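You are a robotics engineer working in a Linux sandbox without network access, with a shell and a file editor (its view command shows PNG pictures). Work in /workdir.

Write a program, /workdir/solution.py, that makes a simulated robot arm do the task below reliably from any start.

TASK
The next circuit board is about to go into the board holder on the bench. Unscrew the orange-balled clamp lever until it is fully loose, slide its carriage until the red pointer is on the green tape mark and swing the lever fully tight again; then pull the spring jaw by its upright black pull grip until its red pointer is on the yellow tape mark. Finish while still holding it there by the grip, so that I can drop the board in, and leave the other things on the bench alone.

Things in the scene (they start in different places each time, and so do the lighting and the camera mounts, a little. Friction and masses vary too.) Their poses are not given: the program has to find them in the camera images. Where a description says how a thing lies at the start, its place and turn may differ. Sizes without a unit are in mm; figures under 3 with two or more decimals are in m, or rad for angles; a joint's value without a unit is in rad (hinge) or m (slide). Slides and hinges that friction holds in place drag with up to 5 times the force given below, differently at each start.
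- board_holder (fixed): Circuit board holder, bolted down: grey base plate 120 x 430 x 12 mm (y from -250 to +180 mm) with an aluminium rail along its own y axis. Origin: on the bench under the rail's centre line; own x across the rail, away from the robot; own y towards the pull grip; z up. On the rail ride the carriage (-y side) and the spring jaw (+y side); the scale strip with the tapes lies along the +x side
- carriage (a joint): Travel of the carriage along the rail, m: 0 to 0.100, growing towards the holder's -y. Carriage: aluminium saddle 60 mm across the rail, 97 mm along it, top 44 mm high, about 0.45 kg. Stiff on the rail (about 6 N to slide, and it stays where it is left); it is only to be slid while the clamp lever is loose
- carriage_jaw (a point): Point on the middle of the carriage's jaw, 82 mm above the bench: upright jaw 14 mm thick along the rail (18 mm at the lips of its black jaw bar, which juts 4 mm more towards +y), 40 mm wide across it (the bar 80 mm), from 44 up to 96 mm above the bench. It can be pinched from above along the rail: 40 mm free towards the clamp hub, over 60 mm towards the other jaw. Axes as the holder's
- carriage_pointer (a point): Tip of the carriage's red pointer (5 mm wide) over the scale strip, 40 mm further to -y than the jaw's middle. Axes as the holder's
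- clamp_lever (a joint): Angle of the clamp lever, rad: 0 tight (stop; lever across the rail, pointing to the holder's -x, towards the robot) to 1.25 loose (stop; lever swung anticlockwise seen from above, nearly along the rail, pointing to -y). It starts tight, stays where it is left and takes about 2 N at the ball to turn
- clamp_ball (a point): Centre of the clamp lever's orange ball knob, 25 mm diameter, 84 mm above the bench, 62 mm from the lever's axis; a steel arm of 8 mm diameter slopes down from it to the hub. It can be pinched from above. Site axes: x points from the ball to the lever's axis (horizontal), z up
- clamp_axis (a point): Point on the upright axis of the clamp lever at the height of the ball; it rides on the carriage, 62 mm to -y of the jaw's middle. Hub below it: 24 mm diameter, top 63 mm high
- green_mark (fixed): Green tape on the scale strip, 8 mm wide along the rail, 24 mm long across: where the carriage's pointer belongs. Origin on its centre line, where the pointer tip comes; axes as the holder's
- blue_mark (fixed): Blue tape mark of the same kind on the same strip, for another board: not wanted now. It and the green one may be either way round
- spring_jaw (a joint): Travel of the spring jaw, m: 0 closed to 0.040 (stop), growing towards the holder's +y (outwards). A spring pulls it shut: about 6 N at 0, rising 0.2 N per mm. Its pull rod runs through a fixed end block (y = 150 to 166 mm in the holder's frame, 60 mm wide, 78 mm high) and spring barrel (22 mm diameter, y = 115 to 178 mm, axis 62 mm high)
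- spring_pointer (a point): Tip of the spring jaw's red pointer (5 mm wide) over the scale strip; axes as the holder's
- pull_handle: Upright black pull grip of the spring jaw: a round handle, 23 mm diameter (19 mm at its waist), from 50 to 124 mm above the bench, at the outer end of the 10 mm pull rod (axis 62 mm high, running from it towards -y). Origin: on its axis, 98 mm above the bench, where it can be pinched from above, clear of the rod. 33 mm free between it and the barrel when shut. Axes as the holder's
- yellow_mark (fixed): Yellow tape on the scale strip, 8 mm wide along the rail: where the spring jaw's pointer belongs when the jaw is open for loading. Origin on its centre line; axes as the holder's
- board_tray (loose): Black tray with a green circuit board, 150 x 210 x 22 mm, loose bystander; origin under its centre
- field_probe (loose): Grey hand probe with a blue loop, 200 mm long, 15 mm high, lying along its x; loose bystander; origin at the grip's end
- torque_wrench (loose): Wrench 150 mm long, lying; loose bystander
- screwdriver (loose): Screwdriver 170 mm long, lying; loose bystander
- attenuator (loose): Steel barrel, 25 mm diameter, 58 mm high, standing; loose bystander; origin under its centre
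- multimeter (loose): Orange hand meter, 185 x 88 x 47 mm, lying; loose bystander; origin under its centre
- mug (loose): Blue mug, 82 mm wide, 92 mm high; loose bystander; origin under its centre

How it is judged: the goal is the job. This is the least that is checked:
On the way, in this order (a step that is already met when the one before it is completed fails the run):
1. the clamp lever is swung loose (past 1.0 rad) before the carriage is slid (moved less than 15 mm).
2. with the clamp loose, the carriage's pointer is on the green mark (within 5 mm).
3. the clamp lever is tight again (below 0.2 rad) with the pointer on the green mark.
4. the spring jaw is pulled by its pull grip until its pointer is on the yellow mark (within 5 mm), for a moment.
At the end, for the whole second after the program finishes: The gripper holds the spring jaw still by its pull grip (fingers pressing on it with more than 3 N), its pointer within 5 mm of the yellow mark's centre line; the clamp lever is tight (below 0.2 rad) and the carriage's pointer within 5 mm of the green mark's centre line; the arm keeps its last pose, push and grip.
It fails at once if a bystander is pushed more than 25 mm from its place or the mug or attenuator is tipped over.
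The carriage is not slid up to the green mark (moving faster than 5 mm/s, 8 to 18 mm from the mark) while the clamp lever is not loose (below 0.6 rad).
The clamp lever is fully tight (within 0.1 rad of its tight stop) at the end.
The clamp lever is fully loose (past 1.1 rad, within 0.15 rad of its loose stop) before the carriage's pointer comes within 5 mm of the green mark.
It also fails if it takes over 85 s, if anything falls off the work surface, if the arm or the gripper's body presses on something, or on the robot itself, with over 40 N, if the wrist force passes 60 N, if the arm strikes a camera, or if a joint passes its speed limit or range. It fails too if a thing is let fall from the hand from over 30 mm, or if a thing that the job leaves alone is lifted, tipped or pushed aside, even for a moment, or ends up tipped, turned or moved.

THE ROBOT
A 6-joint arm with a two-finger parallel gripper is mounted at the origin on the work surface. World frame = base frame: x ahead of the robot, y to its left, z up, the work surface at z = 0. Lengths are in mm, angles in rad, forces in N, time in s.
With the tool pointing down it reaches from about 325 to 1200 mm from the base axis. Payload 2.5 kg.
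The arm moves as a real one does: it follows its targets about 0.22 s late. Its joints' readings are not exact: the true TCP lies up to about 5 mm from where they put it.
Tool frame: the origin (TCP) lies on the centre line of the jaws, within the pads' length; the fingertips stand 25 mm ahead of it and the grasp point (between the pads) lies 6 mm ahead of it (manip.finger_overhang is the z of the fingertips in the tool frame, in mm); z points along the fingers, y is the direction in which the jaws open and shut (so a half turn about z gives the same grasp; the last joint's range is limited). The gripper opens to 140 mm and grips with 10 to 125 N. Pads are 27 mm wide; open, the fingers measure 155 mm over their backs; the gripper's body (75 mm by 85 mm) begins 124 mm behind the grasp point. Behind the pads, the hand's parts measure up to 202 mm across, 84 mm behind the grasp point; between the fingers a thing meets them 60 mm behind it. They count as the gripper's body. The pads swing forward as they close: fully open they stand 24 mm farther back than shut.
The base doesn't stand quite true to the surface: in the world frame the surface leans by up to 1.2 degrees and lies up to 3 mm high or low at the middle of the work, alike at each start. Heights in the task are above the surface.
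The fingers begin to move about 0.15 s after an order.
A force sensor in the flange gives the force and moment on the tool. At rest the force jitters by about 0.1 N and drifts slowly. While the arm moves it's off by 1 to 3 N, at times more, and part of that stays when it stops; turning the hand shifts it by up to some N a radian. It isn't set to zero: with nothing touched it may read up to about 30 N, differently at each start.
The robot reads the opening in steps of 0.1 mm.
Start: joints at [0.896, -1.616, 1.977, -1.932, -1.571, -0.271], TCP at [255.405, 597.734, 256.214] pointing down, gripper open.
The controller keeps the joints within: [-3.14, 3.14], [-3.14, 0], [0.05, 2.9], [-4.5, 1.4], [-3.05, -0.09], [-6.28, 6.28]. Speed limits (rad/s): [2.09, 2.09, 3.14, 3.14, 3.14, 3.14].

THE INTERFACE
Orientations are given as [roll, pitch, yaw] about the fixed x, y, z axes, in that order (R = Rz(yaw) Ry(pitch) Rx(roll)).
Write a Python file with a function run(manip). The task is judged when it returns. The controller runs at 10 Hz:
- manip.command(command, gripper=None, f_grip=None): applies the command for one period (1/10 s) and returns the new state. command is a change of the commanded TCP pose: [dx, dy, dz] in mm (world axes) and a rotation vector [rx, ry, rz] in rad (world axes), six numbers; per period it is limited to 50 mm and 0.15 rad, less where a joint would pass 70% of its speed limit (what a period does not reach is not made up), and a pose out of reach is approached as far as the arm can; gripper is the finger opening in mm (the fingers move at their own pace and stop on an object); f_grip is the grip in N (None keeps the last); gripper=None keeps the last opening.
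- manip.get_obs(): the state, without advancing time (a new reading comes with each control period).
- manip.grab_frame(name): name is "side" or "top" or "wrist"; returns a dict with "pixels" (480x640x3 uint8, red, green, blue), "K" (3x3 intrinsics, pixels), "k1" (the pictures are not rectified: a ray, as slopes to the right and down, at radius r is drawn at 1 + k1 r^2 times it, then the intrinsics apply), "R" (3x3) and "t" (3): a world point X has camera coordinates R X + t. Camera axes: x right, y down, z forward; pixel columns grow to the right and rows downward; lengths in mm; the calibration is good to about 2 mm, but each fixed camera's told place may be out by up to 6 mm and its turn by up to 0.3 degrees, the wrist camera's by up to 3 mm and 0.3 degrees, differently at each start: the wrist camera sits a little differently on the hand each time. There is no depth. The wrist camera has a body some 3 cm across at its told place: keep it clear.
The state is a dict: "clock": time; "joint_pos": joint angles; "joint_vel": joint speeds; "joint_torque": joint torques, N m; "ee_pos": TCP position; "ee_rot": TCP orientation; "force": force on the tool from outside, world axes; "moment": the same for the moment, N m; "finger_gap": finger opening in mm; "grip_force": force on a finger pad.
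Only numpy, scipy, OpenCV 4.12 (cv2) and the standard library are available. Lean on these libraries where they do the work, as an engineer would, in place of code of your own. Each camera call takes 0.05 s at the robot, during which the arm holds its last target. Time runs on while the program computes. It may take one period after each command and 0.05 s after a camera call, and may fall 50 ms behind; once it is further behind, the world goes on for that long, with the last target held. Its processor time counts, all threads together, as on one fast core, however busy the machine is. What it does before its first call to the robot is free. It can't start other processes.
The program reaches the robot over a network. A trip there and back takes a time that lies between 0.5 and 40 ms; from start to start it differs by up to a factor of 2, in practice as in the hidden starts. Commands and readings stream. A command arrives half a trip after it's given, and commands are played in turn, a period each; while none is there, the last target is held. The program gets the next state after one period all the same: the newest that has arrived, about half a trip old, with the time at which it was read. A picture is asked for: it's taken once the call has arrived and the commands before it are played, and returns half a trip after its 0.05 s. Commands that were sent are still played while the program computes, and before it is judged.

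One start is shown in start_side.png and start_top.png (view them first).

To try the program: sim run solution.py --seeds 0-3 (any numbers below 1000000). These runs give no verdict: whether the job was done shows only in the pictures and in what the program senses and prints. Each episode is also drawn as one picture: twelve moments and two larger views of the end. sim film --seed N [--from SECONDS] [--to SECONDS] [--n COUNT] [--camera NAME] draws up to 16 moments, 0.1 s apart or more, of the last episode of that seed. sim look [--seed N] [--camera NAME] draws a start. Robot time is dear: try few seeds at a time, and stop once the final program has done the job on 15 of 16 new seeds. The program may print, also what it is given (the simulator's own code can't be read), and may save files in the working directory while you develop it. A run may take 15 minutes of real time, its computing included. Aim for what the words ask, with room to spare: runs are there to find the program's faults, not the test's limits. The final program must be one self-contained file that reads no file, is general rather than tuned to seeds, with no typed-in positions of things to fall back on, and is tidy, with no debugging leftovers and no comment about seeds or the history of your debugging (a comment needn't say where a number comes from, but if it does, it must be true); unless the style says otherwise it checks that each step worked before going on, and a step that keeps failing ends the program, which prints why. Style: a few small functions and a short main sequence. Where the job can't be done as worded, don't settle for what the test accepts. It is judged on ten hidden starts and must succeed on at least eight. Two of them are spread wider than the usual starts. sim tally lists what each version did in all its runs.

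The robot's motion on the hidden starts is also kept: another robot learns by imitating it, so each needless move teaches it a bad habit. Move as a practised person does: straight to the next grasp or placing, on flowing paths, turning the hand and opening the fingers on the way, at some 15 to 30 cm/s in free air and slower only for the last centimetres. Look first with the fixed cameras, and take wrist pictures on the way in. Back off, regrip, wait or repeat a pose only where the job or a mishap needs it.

View /workdir/start_side.png

View /workdir/start_top.png

```bash
cd /workdir; ls -la; sim --help; sim run --help; sim look --help; sim film --help; nproc; python3 -c "import cv2,scipy;print(cv2.__version__,scipy.__version__)"
```

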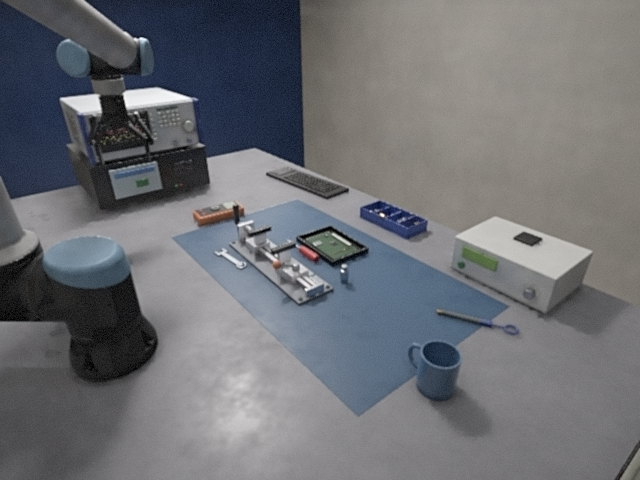

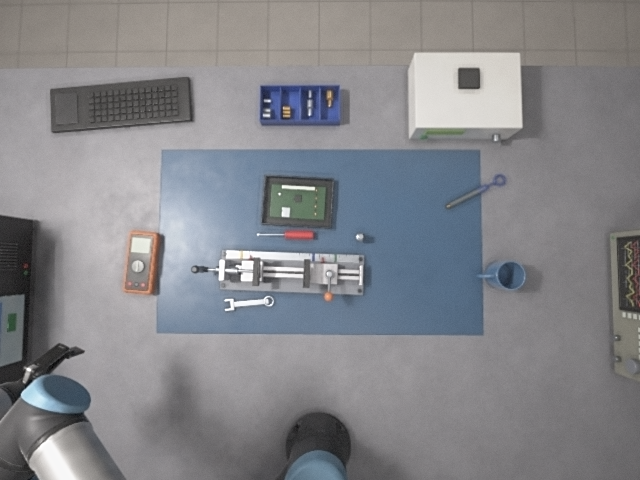

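```text
total 808
drwxr-xr-x  3 agent agent   4096 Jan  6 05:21 .
drwxr-xr-x 23 root  root    4096 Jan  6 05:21 ..
drwxr-xr-x  2 agent agent   4096 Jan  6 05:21 pics
-rw-r--r--  1 agent agent 431677 Jan  1  1970 start_side.png
-rw-r--r--  1 agent agent 380755 Jan  1  1970 start_top.png
usage: sim [-h] {run,look,film,tally} ...

positional arguments:
  {run,look,film,tally}

options:
  -h, --help            show this help message and exit
usage: sim run [-h] [--seeds SEEDS] [--film] program

positional arguments:
  program

options:
  -h, --help     show this help message and exit
  --seeds SEEDS
  --film
usage: sim look [-h] [--seed SEED] [--camera CAMERA]

options:
  -h, --help       show this help message and exit
  --seed SEED
  --camera CAMERA
usage: sim film [-h] [--seed SEED] [--from START] [--to STOP] [--n N]
                [--camera CAMERA]

options:
  -h, --help       show this help message and exit
  --seed SEED
  --from START
  --to STOP
  --n N
  --camera CAMERA
4
4.12.0 1.16.1
```

```bash
cd /workdir; ls pics; for s in 1 2 3 4 5 6; do sim look --seed $s --camera top; done; sim look --seed 1 --camera wrist; sim look --seed 1; ls pics; sim tally
```

```text
picture: /workdir/pics/look_1.png
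picture: /workdir/pics/look_2.png
picture: /workdir/pics/look_3.png
picture: /workdir/pics/look_4.png
picture: /workdir/pics/look_5.png
picture: /workdir/pics/look_6.png
picture: /workdir/pics/look_7.png
picture: /workdir/pics/look_8.png
look_1.png
look_2.png
look_3.png
look_4.png
look_5.png
look_6.png
look_7.png
look_8.png
no runs yet
```

```bash
cd /workdir; python3 -c "
import cv2,numpy as np
ims=[cv2.imread(f'pics/look_{i}.png') for i in range(1,9)]
print([i.shape for i in ims])
cv2.imwrite('m.png',np.vstack([np.hstack(ims[0:3]),np.hstack(ims[3:6])]))
"
```

View /workdir/m.png

View /workdir/pics/look_7.png

```text
[(480, 640, 3), (480, 640, 3), (480, 640, 3), (480, 640, 3), (480, 640, 3), (480, 640, 3), (480, 640, 3), (480, 640, 3)]
```

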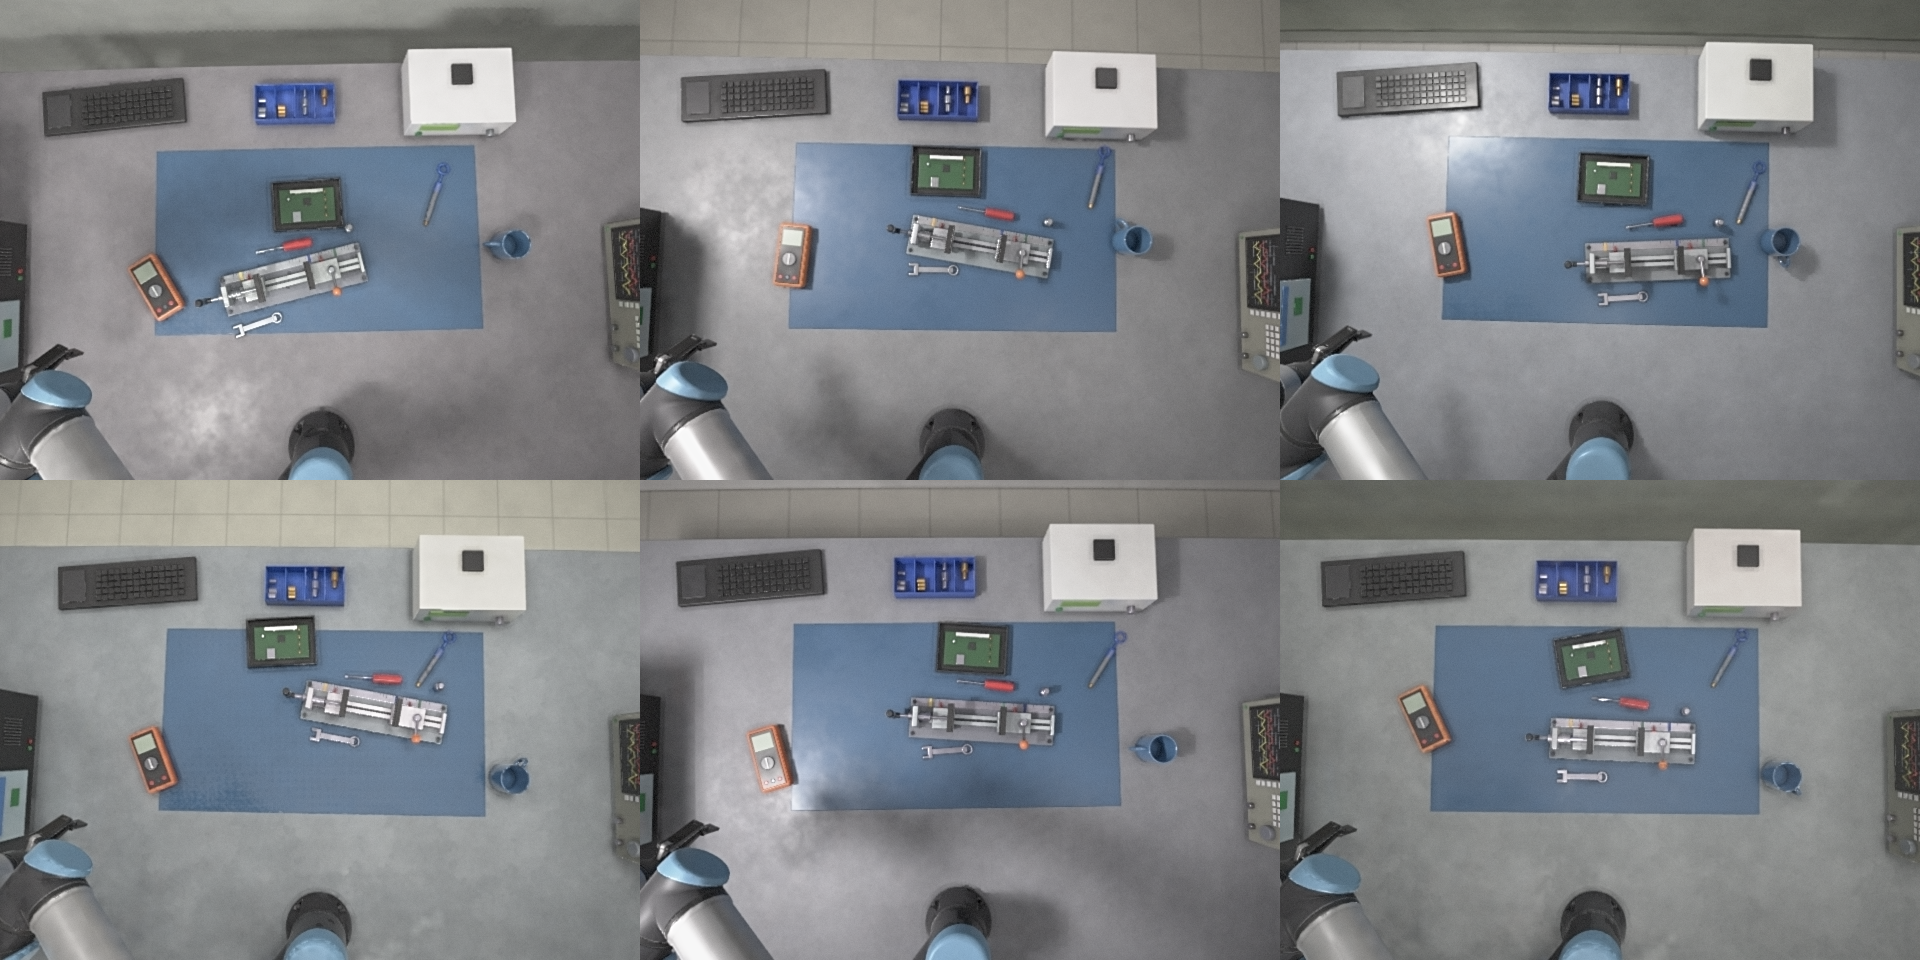

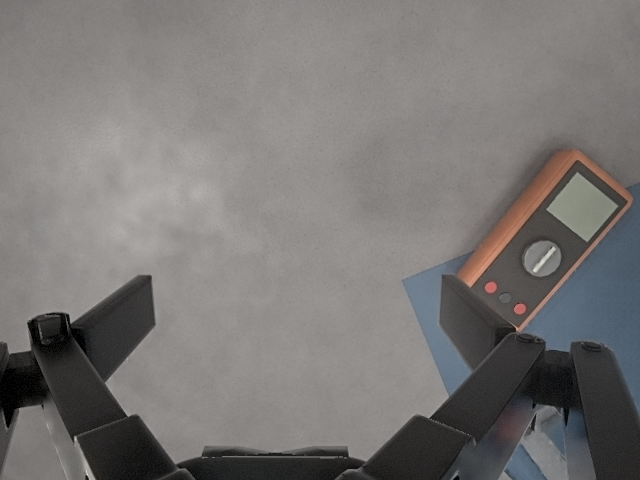

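```bash
cd /workdir; mkdir -p d; cat > p0.py <<'E'
import numpy as np, pickle, time, os
def run(manip):
    o=manip.get_obs(); print(o, manip.finger_overhang, [a for a in dir(manip) if a[0]!='_'])
    F={n:manip.grab_frame(n) for n in('top','side','wrist')}
    for n,f in F.items(): print(n,f.keys(),f['K'],f['k1'],f['R'],-np.array(f['R']).T@f['t'])
    pickle.dump((o,F),open('d/s_%d.pkl'%(time.time()*1000),'wb'))
E
sim run p0.py --seeds 1-3; ls d
```

```text
seed 1: ran (1.46 s)
  peaks (forces smoothed over 0.04 s; joint_speed as a share of its limit): {'wrist_N': 0.04, 'joint_speed': 0.0}
  printed:
    {'clock': 0.0, 'joint_pos': array([ 0.89600359, -1.61629068,  1.97740368, -1.93191369, -1.57079362,
           -0.27099009]), 'joint_vel': array([-7.11377420e-04,  4.43495266e-04, -1.92705632e-03, -5.20445191e-06,
            2.47442760e-03,  2.05247286e-03]), 'joint_torque': array([ 1.05796408e+00, -4.11605126e+01, -4.43512542e+01, -4.24516573e+00,
            6.70836623e-02,  2.93526374e-02]), 'ee_pos': array([255.40303657, 597.73922858, 256.2070106 ]), 'ee_rot': array([-3.14159121e+00, -4.92670435e-06,  1.16699368e+00]), 'force': array([  1.9109046 , -12.5153944 ,  -5.63388424]), 'moment': array([-0.12831068,  0.05622156, -0.1558027 ]), 'grip_force': 0.0, 'finger_gap': 139.986} 25.0 ['IKError', 'command', 'finger_overhang', 'get_obs', 'grab_frame']
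    top dict_keys(['pixels', 'K', 'k1', 'R', 't']) [[413.56306163   0.         324.42487161]
     [  0.         413.56306163 238.67287044]
     [  0.           0.           1.        ]] -0.01954493610868929 [[-0.02044033 -0.99978286 -0.00405319]
     [-0.99564078  0.02072432 -0.09093915]
     [ 0.09100341  0.00217669 -0.9958482 ]] [ 478.32154362  -17.32769837 1243.21818823]
    side dict_keys(['pixels', 'K', 'k1', 'R', 't']) [[412.74248059   0.         318.4960402 ]
     [  0.         412.74248059 246.26396314]
     [  0.           0.           1.        ]] -0.014645884335067852 [[ 0.78800247 -0.61560515 -0.00907777]
     [-0.30553766 -0.37821629 -0.87384162]
     [ 0.53450804  0.69136295 -0.48612593]] [ -68.91041125 -867.0824178   681.08469717]
    wrist dict_keys(['pixels', 'K', 'k1', 'R', 't']) [[429.93746763   0.         312.68313206]
     [  0.         429.93746763 242.2178512 ]
     [  0.           0.           1.        ]] -0.041007216235527465 [[ 9.19340236e-01 -3.93463420e-01  2.59891491e-04]
     [-3.84310574e-01 -8.97812275e-01  2.15031397e-01]
     [-8.43736554e-02 -1.97786895e-01 -9.76607101e-01]] [289.14513099 661.90215821 455.53456532]
seed 2: ran (1.46 s)
  peaks (forces smoothed over 0.04 s; joint_speed as a share of its limit): {'wrist_N': 0.04, 'joint_speed': 0.0}
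  printed:
    {'clock': 0.0, 'joint_pos': array([ 0.89603044, -1.61629   ,  1.97741651, -1.9318957 , -1.57081532,
           -0.27097409]), 'joint_vel': array([-0.00100125, -0.00100781,  0.00153611,  0.00093023,  0.0013481 ,
           -0.00168498]), 'joint_torque': array([ 1.05125144e+00, -4.11882581e+01, -4.43680629e+01, -4.25046767e+00,
            3.51574203e-02, -2.26323287e-02]), 'ee_pos': array([255.38463047, 597.73148501, 256.19603268]), 'ee_rot': array([3.14158162e+00, 3.12350130e-05, 1.16700453e+00]), 'force': array([ -0.51282596,  -4.70247761, -18.76393399]), 'moment': array([ 0.17827277,  0.24840247, -0.06591632]), 'grip_force': 0.0, 'finger_gap': 139.986} 25.0 ['IKError', 'command', 'finger_overhang', 'get_obs', 'grab_frame']
    top dict_keys(['pixels', 'K', 'k1', 'R', 't']) [[413.56306163   0.         324.42487161]
     [  0.         413.56306163 238.67287044]
     [  0.           0.           1.        ]] -0.01954493610868929 [[ 0.01169751 -0.99966009  0.02329948]
     [-0.99616535 -0.01367074 -0.08641586]
     [ 0.08670501 -0.02219929 -0.99598666]] [ 4.89451677e+02 -8.71601768e-01  1.25035880e+03]
    side dict_keys(['pixels', 'K', 'k1', 'R', 't']) [[412.74248059   0.         318.4960402 ]
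     [  0.         412.74248059 246.26396314]
     [  0.           0.           1.        ]] -0.014645884335067852 [[ 0.78349143 -0.62096018  0.0234441 ]
     [-0.2935939  -0.40316364 -0.86675354]
     [ 0.54767125  0.67221093 -0.49818538]] [ -72.28864619 -864.0659428   703.2319602 ]
    wrist dict_keys(['pixels', 'K', 'k1', 'R', 't']) [[429.93746763   0.         312.68313206]
     [  0.         429.93746763 242.2178512 ]
     [  0.           0.           1.        ]] -0.041007216235527465 [[ 9.19340236e-01 -3.93463420e-01  2.59891491e-04]
     [-3.84310574e-01 -8.97812275e-01  2.15031397e-01]
     [-8.43736554e-02 -1.97786895e-01 -9.76607101e-01]] [289.14314136 661.90226288 455.53447685]
seed 3: ran (1.46 s)
  peaks (forces smoothed over 0.04 s; joint_speed as a share of its limit): {'wrist_N': 0.04, 'joint_speed': 0.0}
  printed:
    {'clock': 0.0, 'joint_pos': array([ 0.89601109, -1.61629358,  1.97739659, -1.93189796, -1.57076677,
           -0.2710006 ]), 'joint_vel': array([-0.00138406,  0.00119515,  0.00031231,  0.00139294, -0.0005196 ,
           -0.0011391 ]), 'joint_torque': array([ 1.02490695e+00, -4.12348734e+01, -4.43751541e+01, -4.21515452e+00,
            5.00106799e-02, -4.47284920e-03]), 'ee_pos': array([255.39047055, 597.74545491, 256.21158364]), 'ee_rot': array([-3.14156381e+00, -6.59433577e-06,  1.16701169e+00]), 'force': array([6.18103884, 0.04099755, 0.70585231]), 'moment': array([-0.00129417, -0.08154533, -0.0361399 ]), 'grip_force': 0.0, 'finger_gap': 139.986} 25.0 ['IKError', 'command', 'finger_overhang', 'get_obs', 'grab_frame']
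    top dict_keys(['pixels', 'K', 'k1', 'R', 't']) [[413.56306163   0.         324.42487161]
     [  0.         413.56306163 238.67287044]
     [  0.           0.           1.        ]] -0.01954493610868929 [[ 0.02362263 -0.99965609 -0.01138747]
     [-0.99807892 -0.02292972 -0.05755599]
     [ 0.05727509  0.01272522 -0.99827733]] [ 503.55618998  -16.86724058 1249.27980474]
    side dict_keys(['pixels', 'K', 'k1', 'R', 't']) [[412.74248059   0.         318.4960402 ]
     [  0.         412.74248059 246.26396314]
     [  0.           0.           1.        ]] -0.014645884335067852 [[ 0.78674148 -0.61673836  0.02591614]
     [-0.27439853 -0.38702717 -0.8802928 ]
     [ 0.55294059  0.6854515  -0.47372243]] [ -88.28038385 -857.85652755  665.93018298]
    wrist dict_keys(['pixels', 'K', 'k1', 'R', 't']) [[429.93746763   0.         312.68313206]
     [  0.         429.93746763 242.2178512 ]
     [  0.           0.           1.        ]] -0.041007216235527465 [[ 9.19340236e-01 -3.93463420e-01  2.59891491e-04]
     [-3.84310574e-01 -8.97812275e-01  2.15031397e-01]
     [-8.43736554e-02 -1.97786895e-01 -9.76607101e-01]] [289.14340207 661.90236437 455.53424527]
3 run
s_1799212951035.pkl
s_1799212951179.pkl
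s_1799212951205.pkl
```

```bash
cd /workdir; cat > u.py <<'E'
import numpy as np,cv2,pickle,glob
def proj(f,X):
    c=np.asarray(X)@np.asarray(f['R']).T+f['t']; s=c[...,:2]/c[...,2:]
    s=s*(1+f['k1']*(s**2).sum(-1,keepdims=True)); K=np.asarray(f['K'])
    return s*[K[0,0],K[1,1]]+K[:2,2]
def ortho(f,xr,yr,z,res,o=(0,0),th=0):
    xs=np.arange(xr[1],xr[0],-res); ys=np.arange(yr[1],yr[0],-res)
    X,Y=np.meshgrid(xs,ys,indexing='ij'); c,s=np.cos(th),np.sin(th)
    uv=proj(f,np.stack([o[0]+c*X-s*Y,o[1]+s*X+c*Y,0*X+z],-1)).astype('f4')
    return cv2.remap(f['pixels'],uv[...,0],uv[...,1],cv2.INTER_CUBIC)
E
python3 -c "
from u import *
L=[]
for p in sorted(glob.glob('d/s_*')):
    o,F=pickle.load(open(p,'rb'))
    L.append(ortho(F['top'],(400,750),(-450,400),12,.7))
cv2.imwrite('m.png',np.vstack(L)[...,::-1])
"
```

View /workdir/m.png

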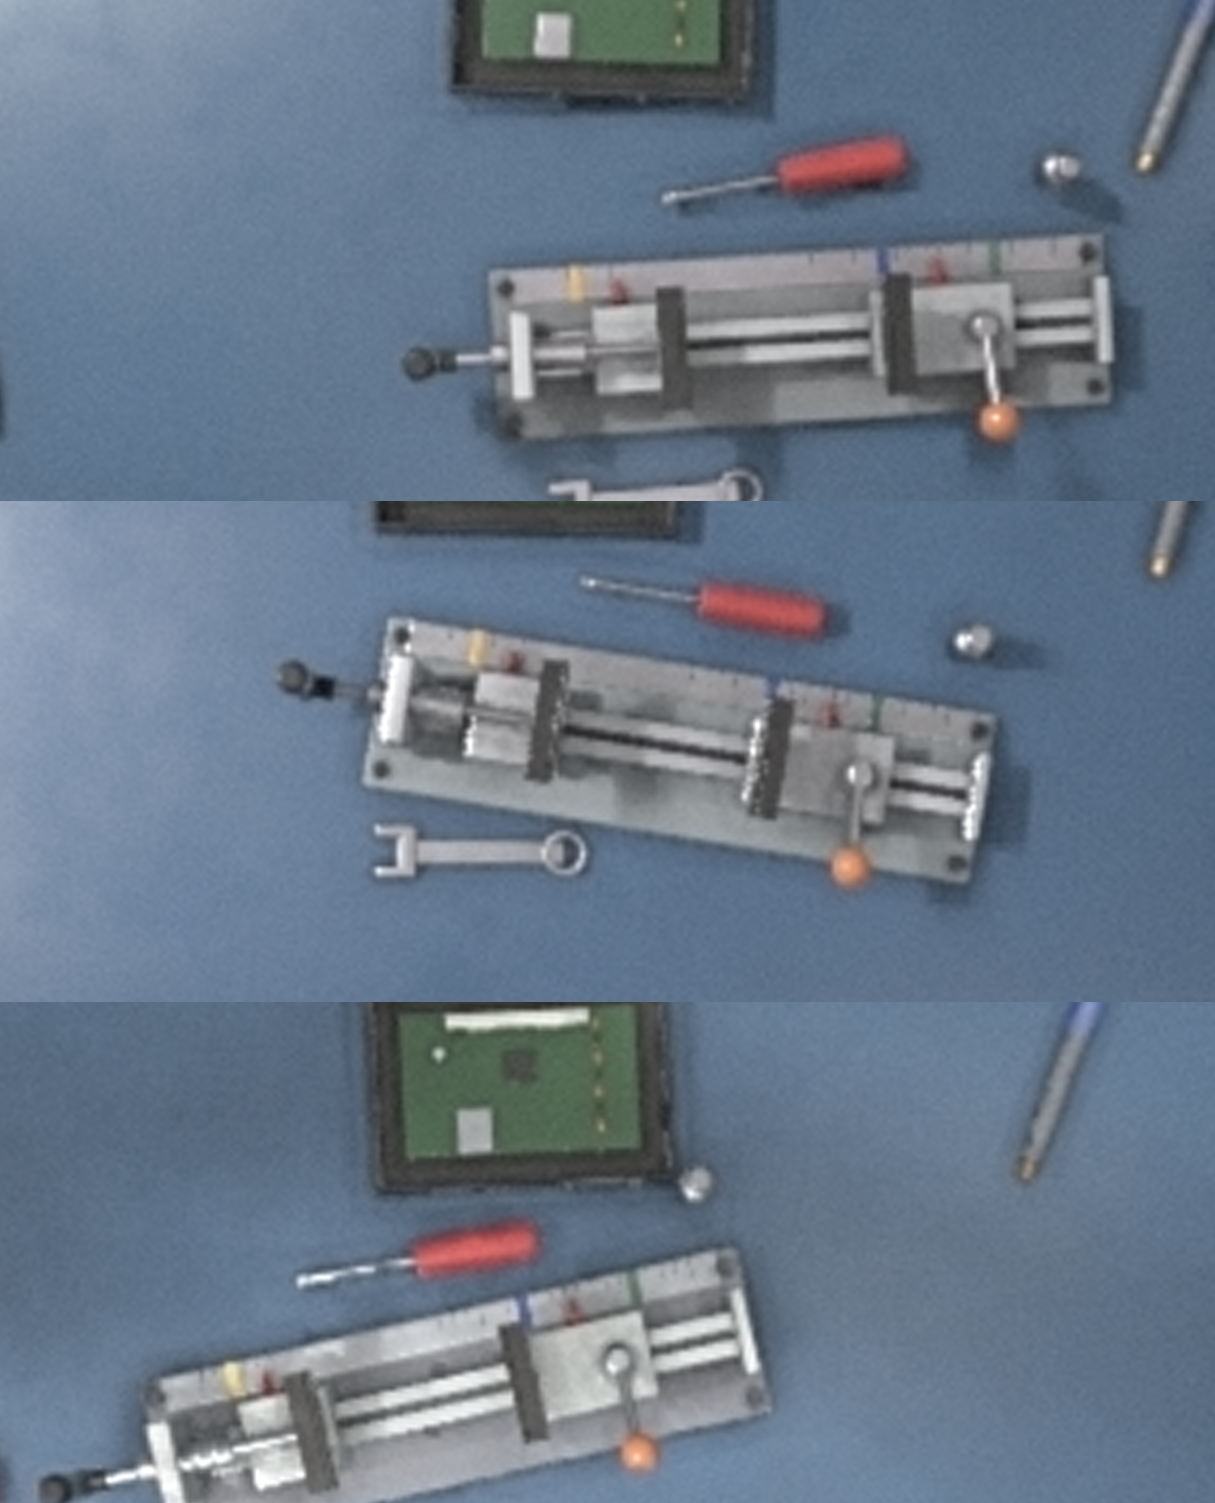

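```bash
cd /workdir; cat > base.py <<'E'
import numpy as np, cv2, pickle, time
from scipy.spatial.transform import Rotation as Rot
from scipy import ndimage as ndi
def project(f,X):
    c=np.asarray(X,float)@np.asarray(f['R']).T+f['t']; s=c[...,:2]/c[...,2:]
    s=s*(1+f['k1']*(s**2).sum(-1,keepdims=True)); K=np.asarray(f['K'])
    return s*[K[0,0],K[1,1]]+K[:2,2]
def back(f,uv,z):
    s=cv2.undistortPoints(np.array(uv,float).reshape(-1,1,2),np.asarray(f['K']),np.array([f['k1'],0,0,0.]))[0,0]
    d=np.asarray(f['R']).T@[*s,1]; c=-np.asarray(f['R']).T@f['t']
    return c+d*(z-c[2])/d[2]
def rz(a): return Rot.from_euler('z',a).as_matrix()
def coarse(f):
    im=f['pixels']; hsv=cv2.cvtColor(im,cv2.COLOR_RGB2HSV)
    m=cv2.inRange(hsv,(4,80,90),(20,255,255))
    n,l,st,ce=cv2.connectedComponentsWithStats(m)
    g=cv2.cvtColor(im,cv2.COLOR_RGB2GRAY)
    dark=cv2.GaussianBlur(cv2.morphologyEx(g,cv2.MORPH_BLACKHAT,np.ones((11,11))).astype('f4'),(0,0),1)
    P=np.array([[48,168,14],[-48,168,14],[48,-238,14],[-48,-238,14],[0,222,120]])
    best=(0,)
    for i in range(1,n):
        if 25<st[i,4]<130 and max(st[i,2:4])<15:
            b=back(f,ce[i],84)
            for th in np.arange(-.8,.8,.01):
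                ys=np.arange(-220,-100,2.)
                o=b-np.c_[0*ys-62,ys,0*ys+84]@rz(th).T
                uv=project(f,o[:,None]+P@rz(th).T)
                s=np.sqrt(ndi.map_coordinates(dark,[uv[...,1],uv[...,0]],order=1)).mean(1)
                k=s.argmax()
                if s[k]>best[0]: best=(s[k],o[k],th,ys[k],b)
    return best
class Arm:
    def __init__(s,m):
        s.m=m;o=m.get_obs();s.p=np.array(o['ee_pos']);s.yaw=o['ee_rot'][2];s.o=o;s.log=[]
    def step(s,p,yaw,**k):
        s.o=s.m.command([*(p-s.p),0,0,yaw-s.yaw],**k);s.p=np.array(p,float);s.yaw=yaw
        s.log.append((s.p,yaw,s.o));return s.o
    def move(s,p,yaw,T,**k):
        p0,y0=s.p,s.yaw;n=int(round(T*10))
        for i in range(1,n+1):
            u=i/n;u=u*u*(3-2*u);s.step(p0+(np.array(p)-p0)*u,y0+(yaw-y0)*u,**k)
    def wait(s,n,**k):
        for i in range(n): s.step(s.p,s.yaw,**k)
E
python3 -c "
from base import *
import glob
for p in sorted(glob.glob('d/s_*')):
    o,F=pickle.load(open(p,'rb')); print(coarse(F['top']))
"
cat base.py > p1.py; cat >> p1.py <<'E'
def run(manip):
    f=manip.grab_frame('top'); sc,o,th,yb,b=coarse(f); print(sc,o,th,yb,b)
    a=Arm(manip);F=[]
    W=lambda *p:o+rz(th)@np.array(p,float)
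    for p,T,g in [((-40,-30,220),3,140),((-62,yb,170),1.2,60),((-62,yb,130),.8,60),((0,222,175),2.5,60)]:
        a.move(W(*p),th,T,gripper=g);a.wait(5);F.append((manip.grab_frame('wrist'),a.o))
    pickle.dump((f,o,th,yb,F,a.log),open('d/p1_%d.pkl'%(o[0]),'wb'))
E
sim run p1.py --seeds 1-2; python3 -c "
from base import *
import glob
L=[]
for p in sorted(glob.glob('d/p1_*')):
    f,o,th,yb,F,log=pickle.load(open(p,'rb')); L.append(np.vstack([x[0]['pixels'] for x in F]))
cv2.imwrite('m.png',np.hstack(L)[...,::-1])
"
```

View /workdir/m.png

```text
(np.float32(7.86703), array([ 1.02255069e+03,  2.91558334e+02, -1.42108547e-14]), np.float64(0.05000000000000071), np.float64(-196.0), array([970.42408665,  92.70457491,  84.        ]))
(np.float32(7.603354), array([ 5.80582835e+02, -4.07134319e+01, -1.42108547e-14]), np.float64(-0.15999999999999948), np.float64(-156.0), array([ 494.52110272, -184.84315927,   84.        ]))
(np.float32(6.457255), array([466.07586371, 114.79119708,   0.        ]), np.float64(0.23000000000000087), np.float64(-150.0), array([439.90517575, -45.39336863,  84.        ]))
seed 1: ran (11.06 s)
  peaks (forces smoothed over 0.04 s; joint_speed as a share of its limit): {'wrist_N': 0.6, 'joint_speed': 0.3}
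  printed:
    6.457255 [466.07586371 114.79119708   0.        ] 0.23000000000000087 -150.0 [439.90517575 -45.39336863  84.        ]
seed 2: ran (11.07 s)
  peaks (forces smoothed over 0.04 s; joint_speed as a share of its limit): {'wrist_N': 0.69, 'joint_speed': 0.37}
  printed:
    7.603354 [ 5.80582835e+02 -4.07134319e+01 -1.42108547e-14] -0.15999999999999948 -156.0 [ 494.52110272 -184.84315927   84.        ]
seed 1 drawn, picture: /workdir/pics/film_5_1.png
seed 2 drawn, picture: /workdir/pics/film_5_2.png
2 run
```

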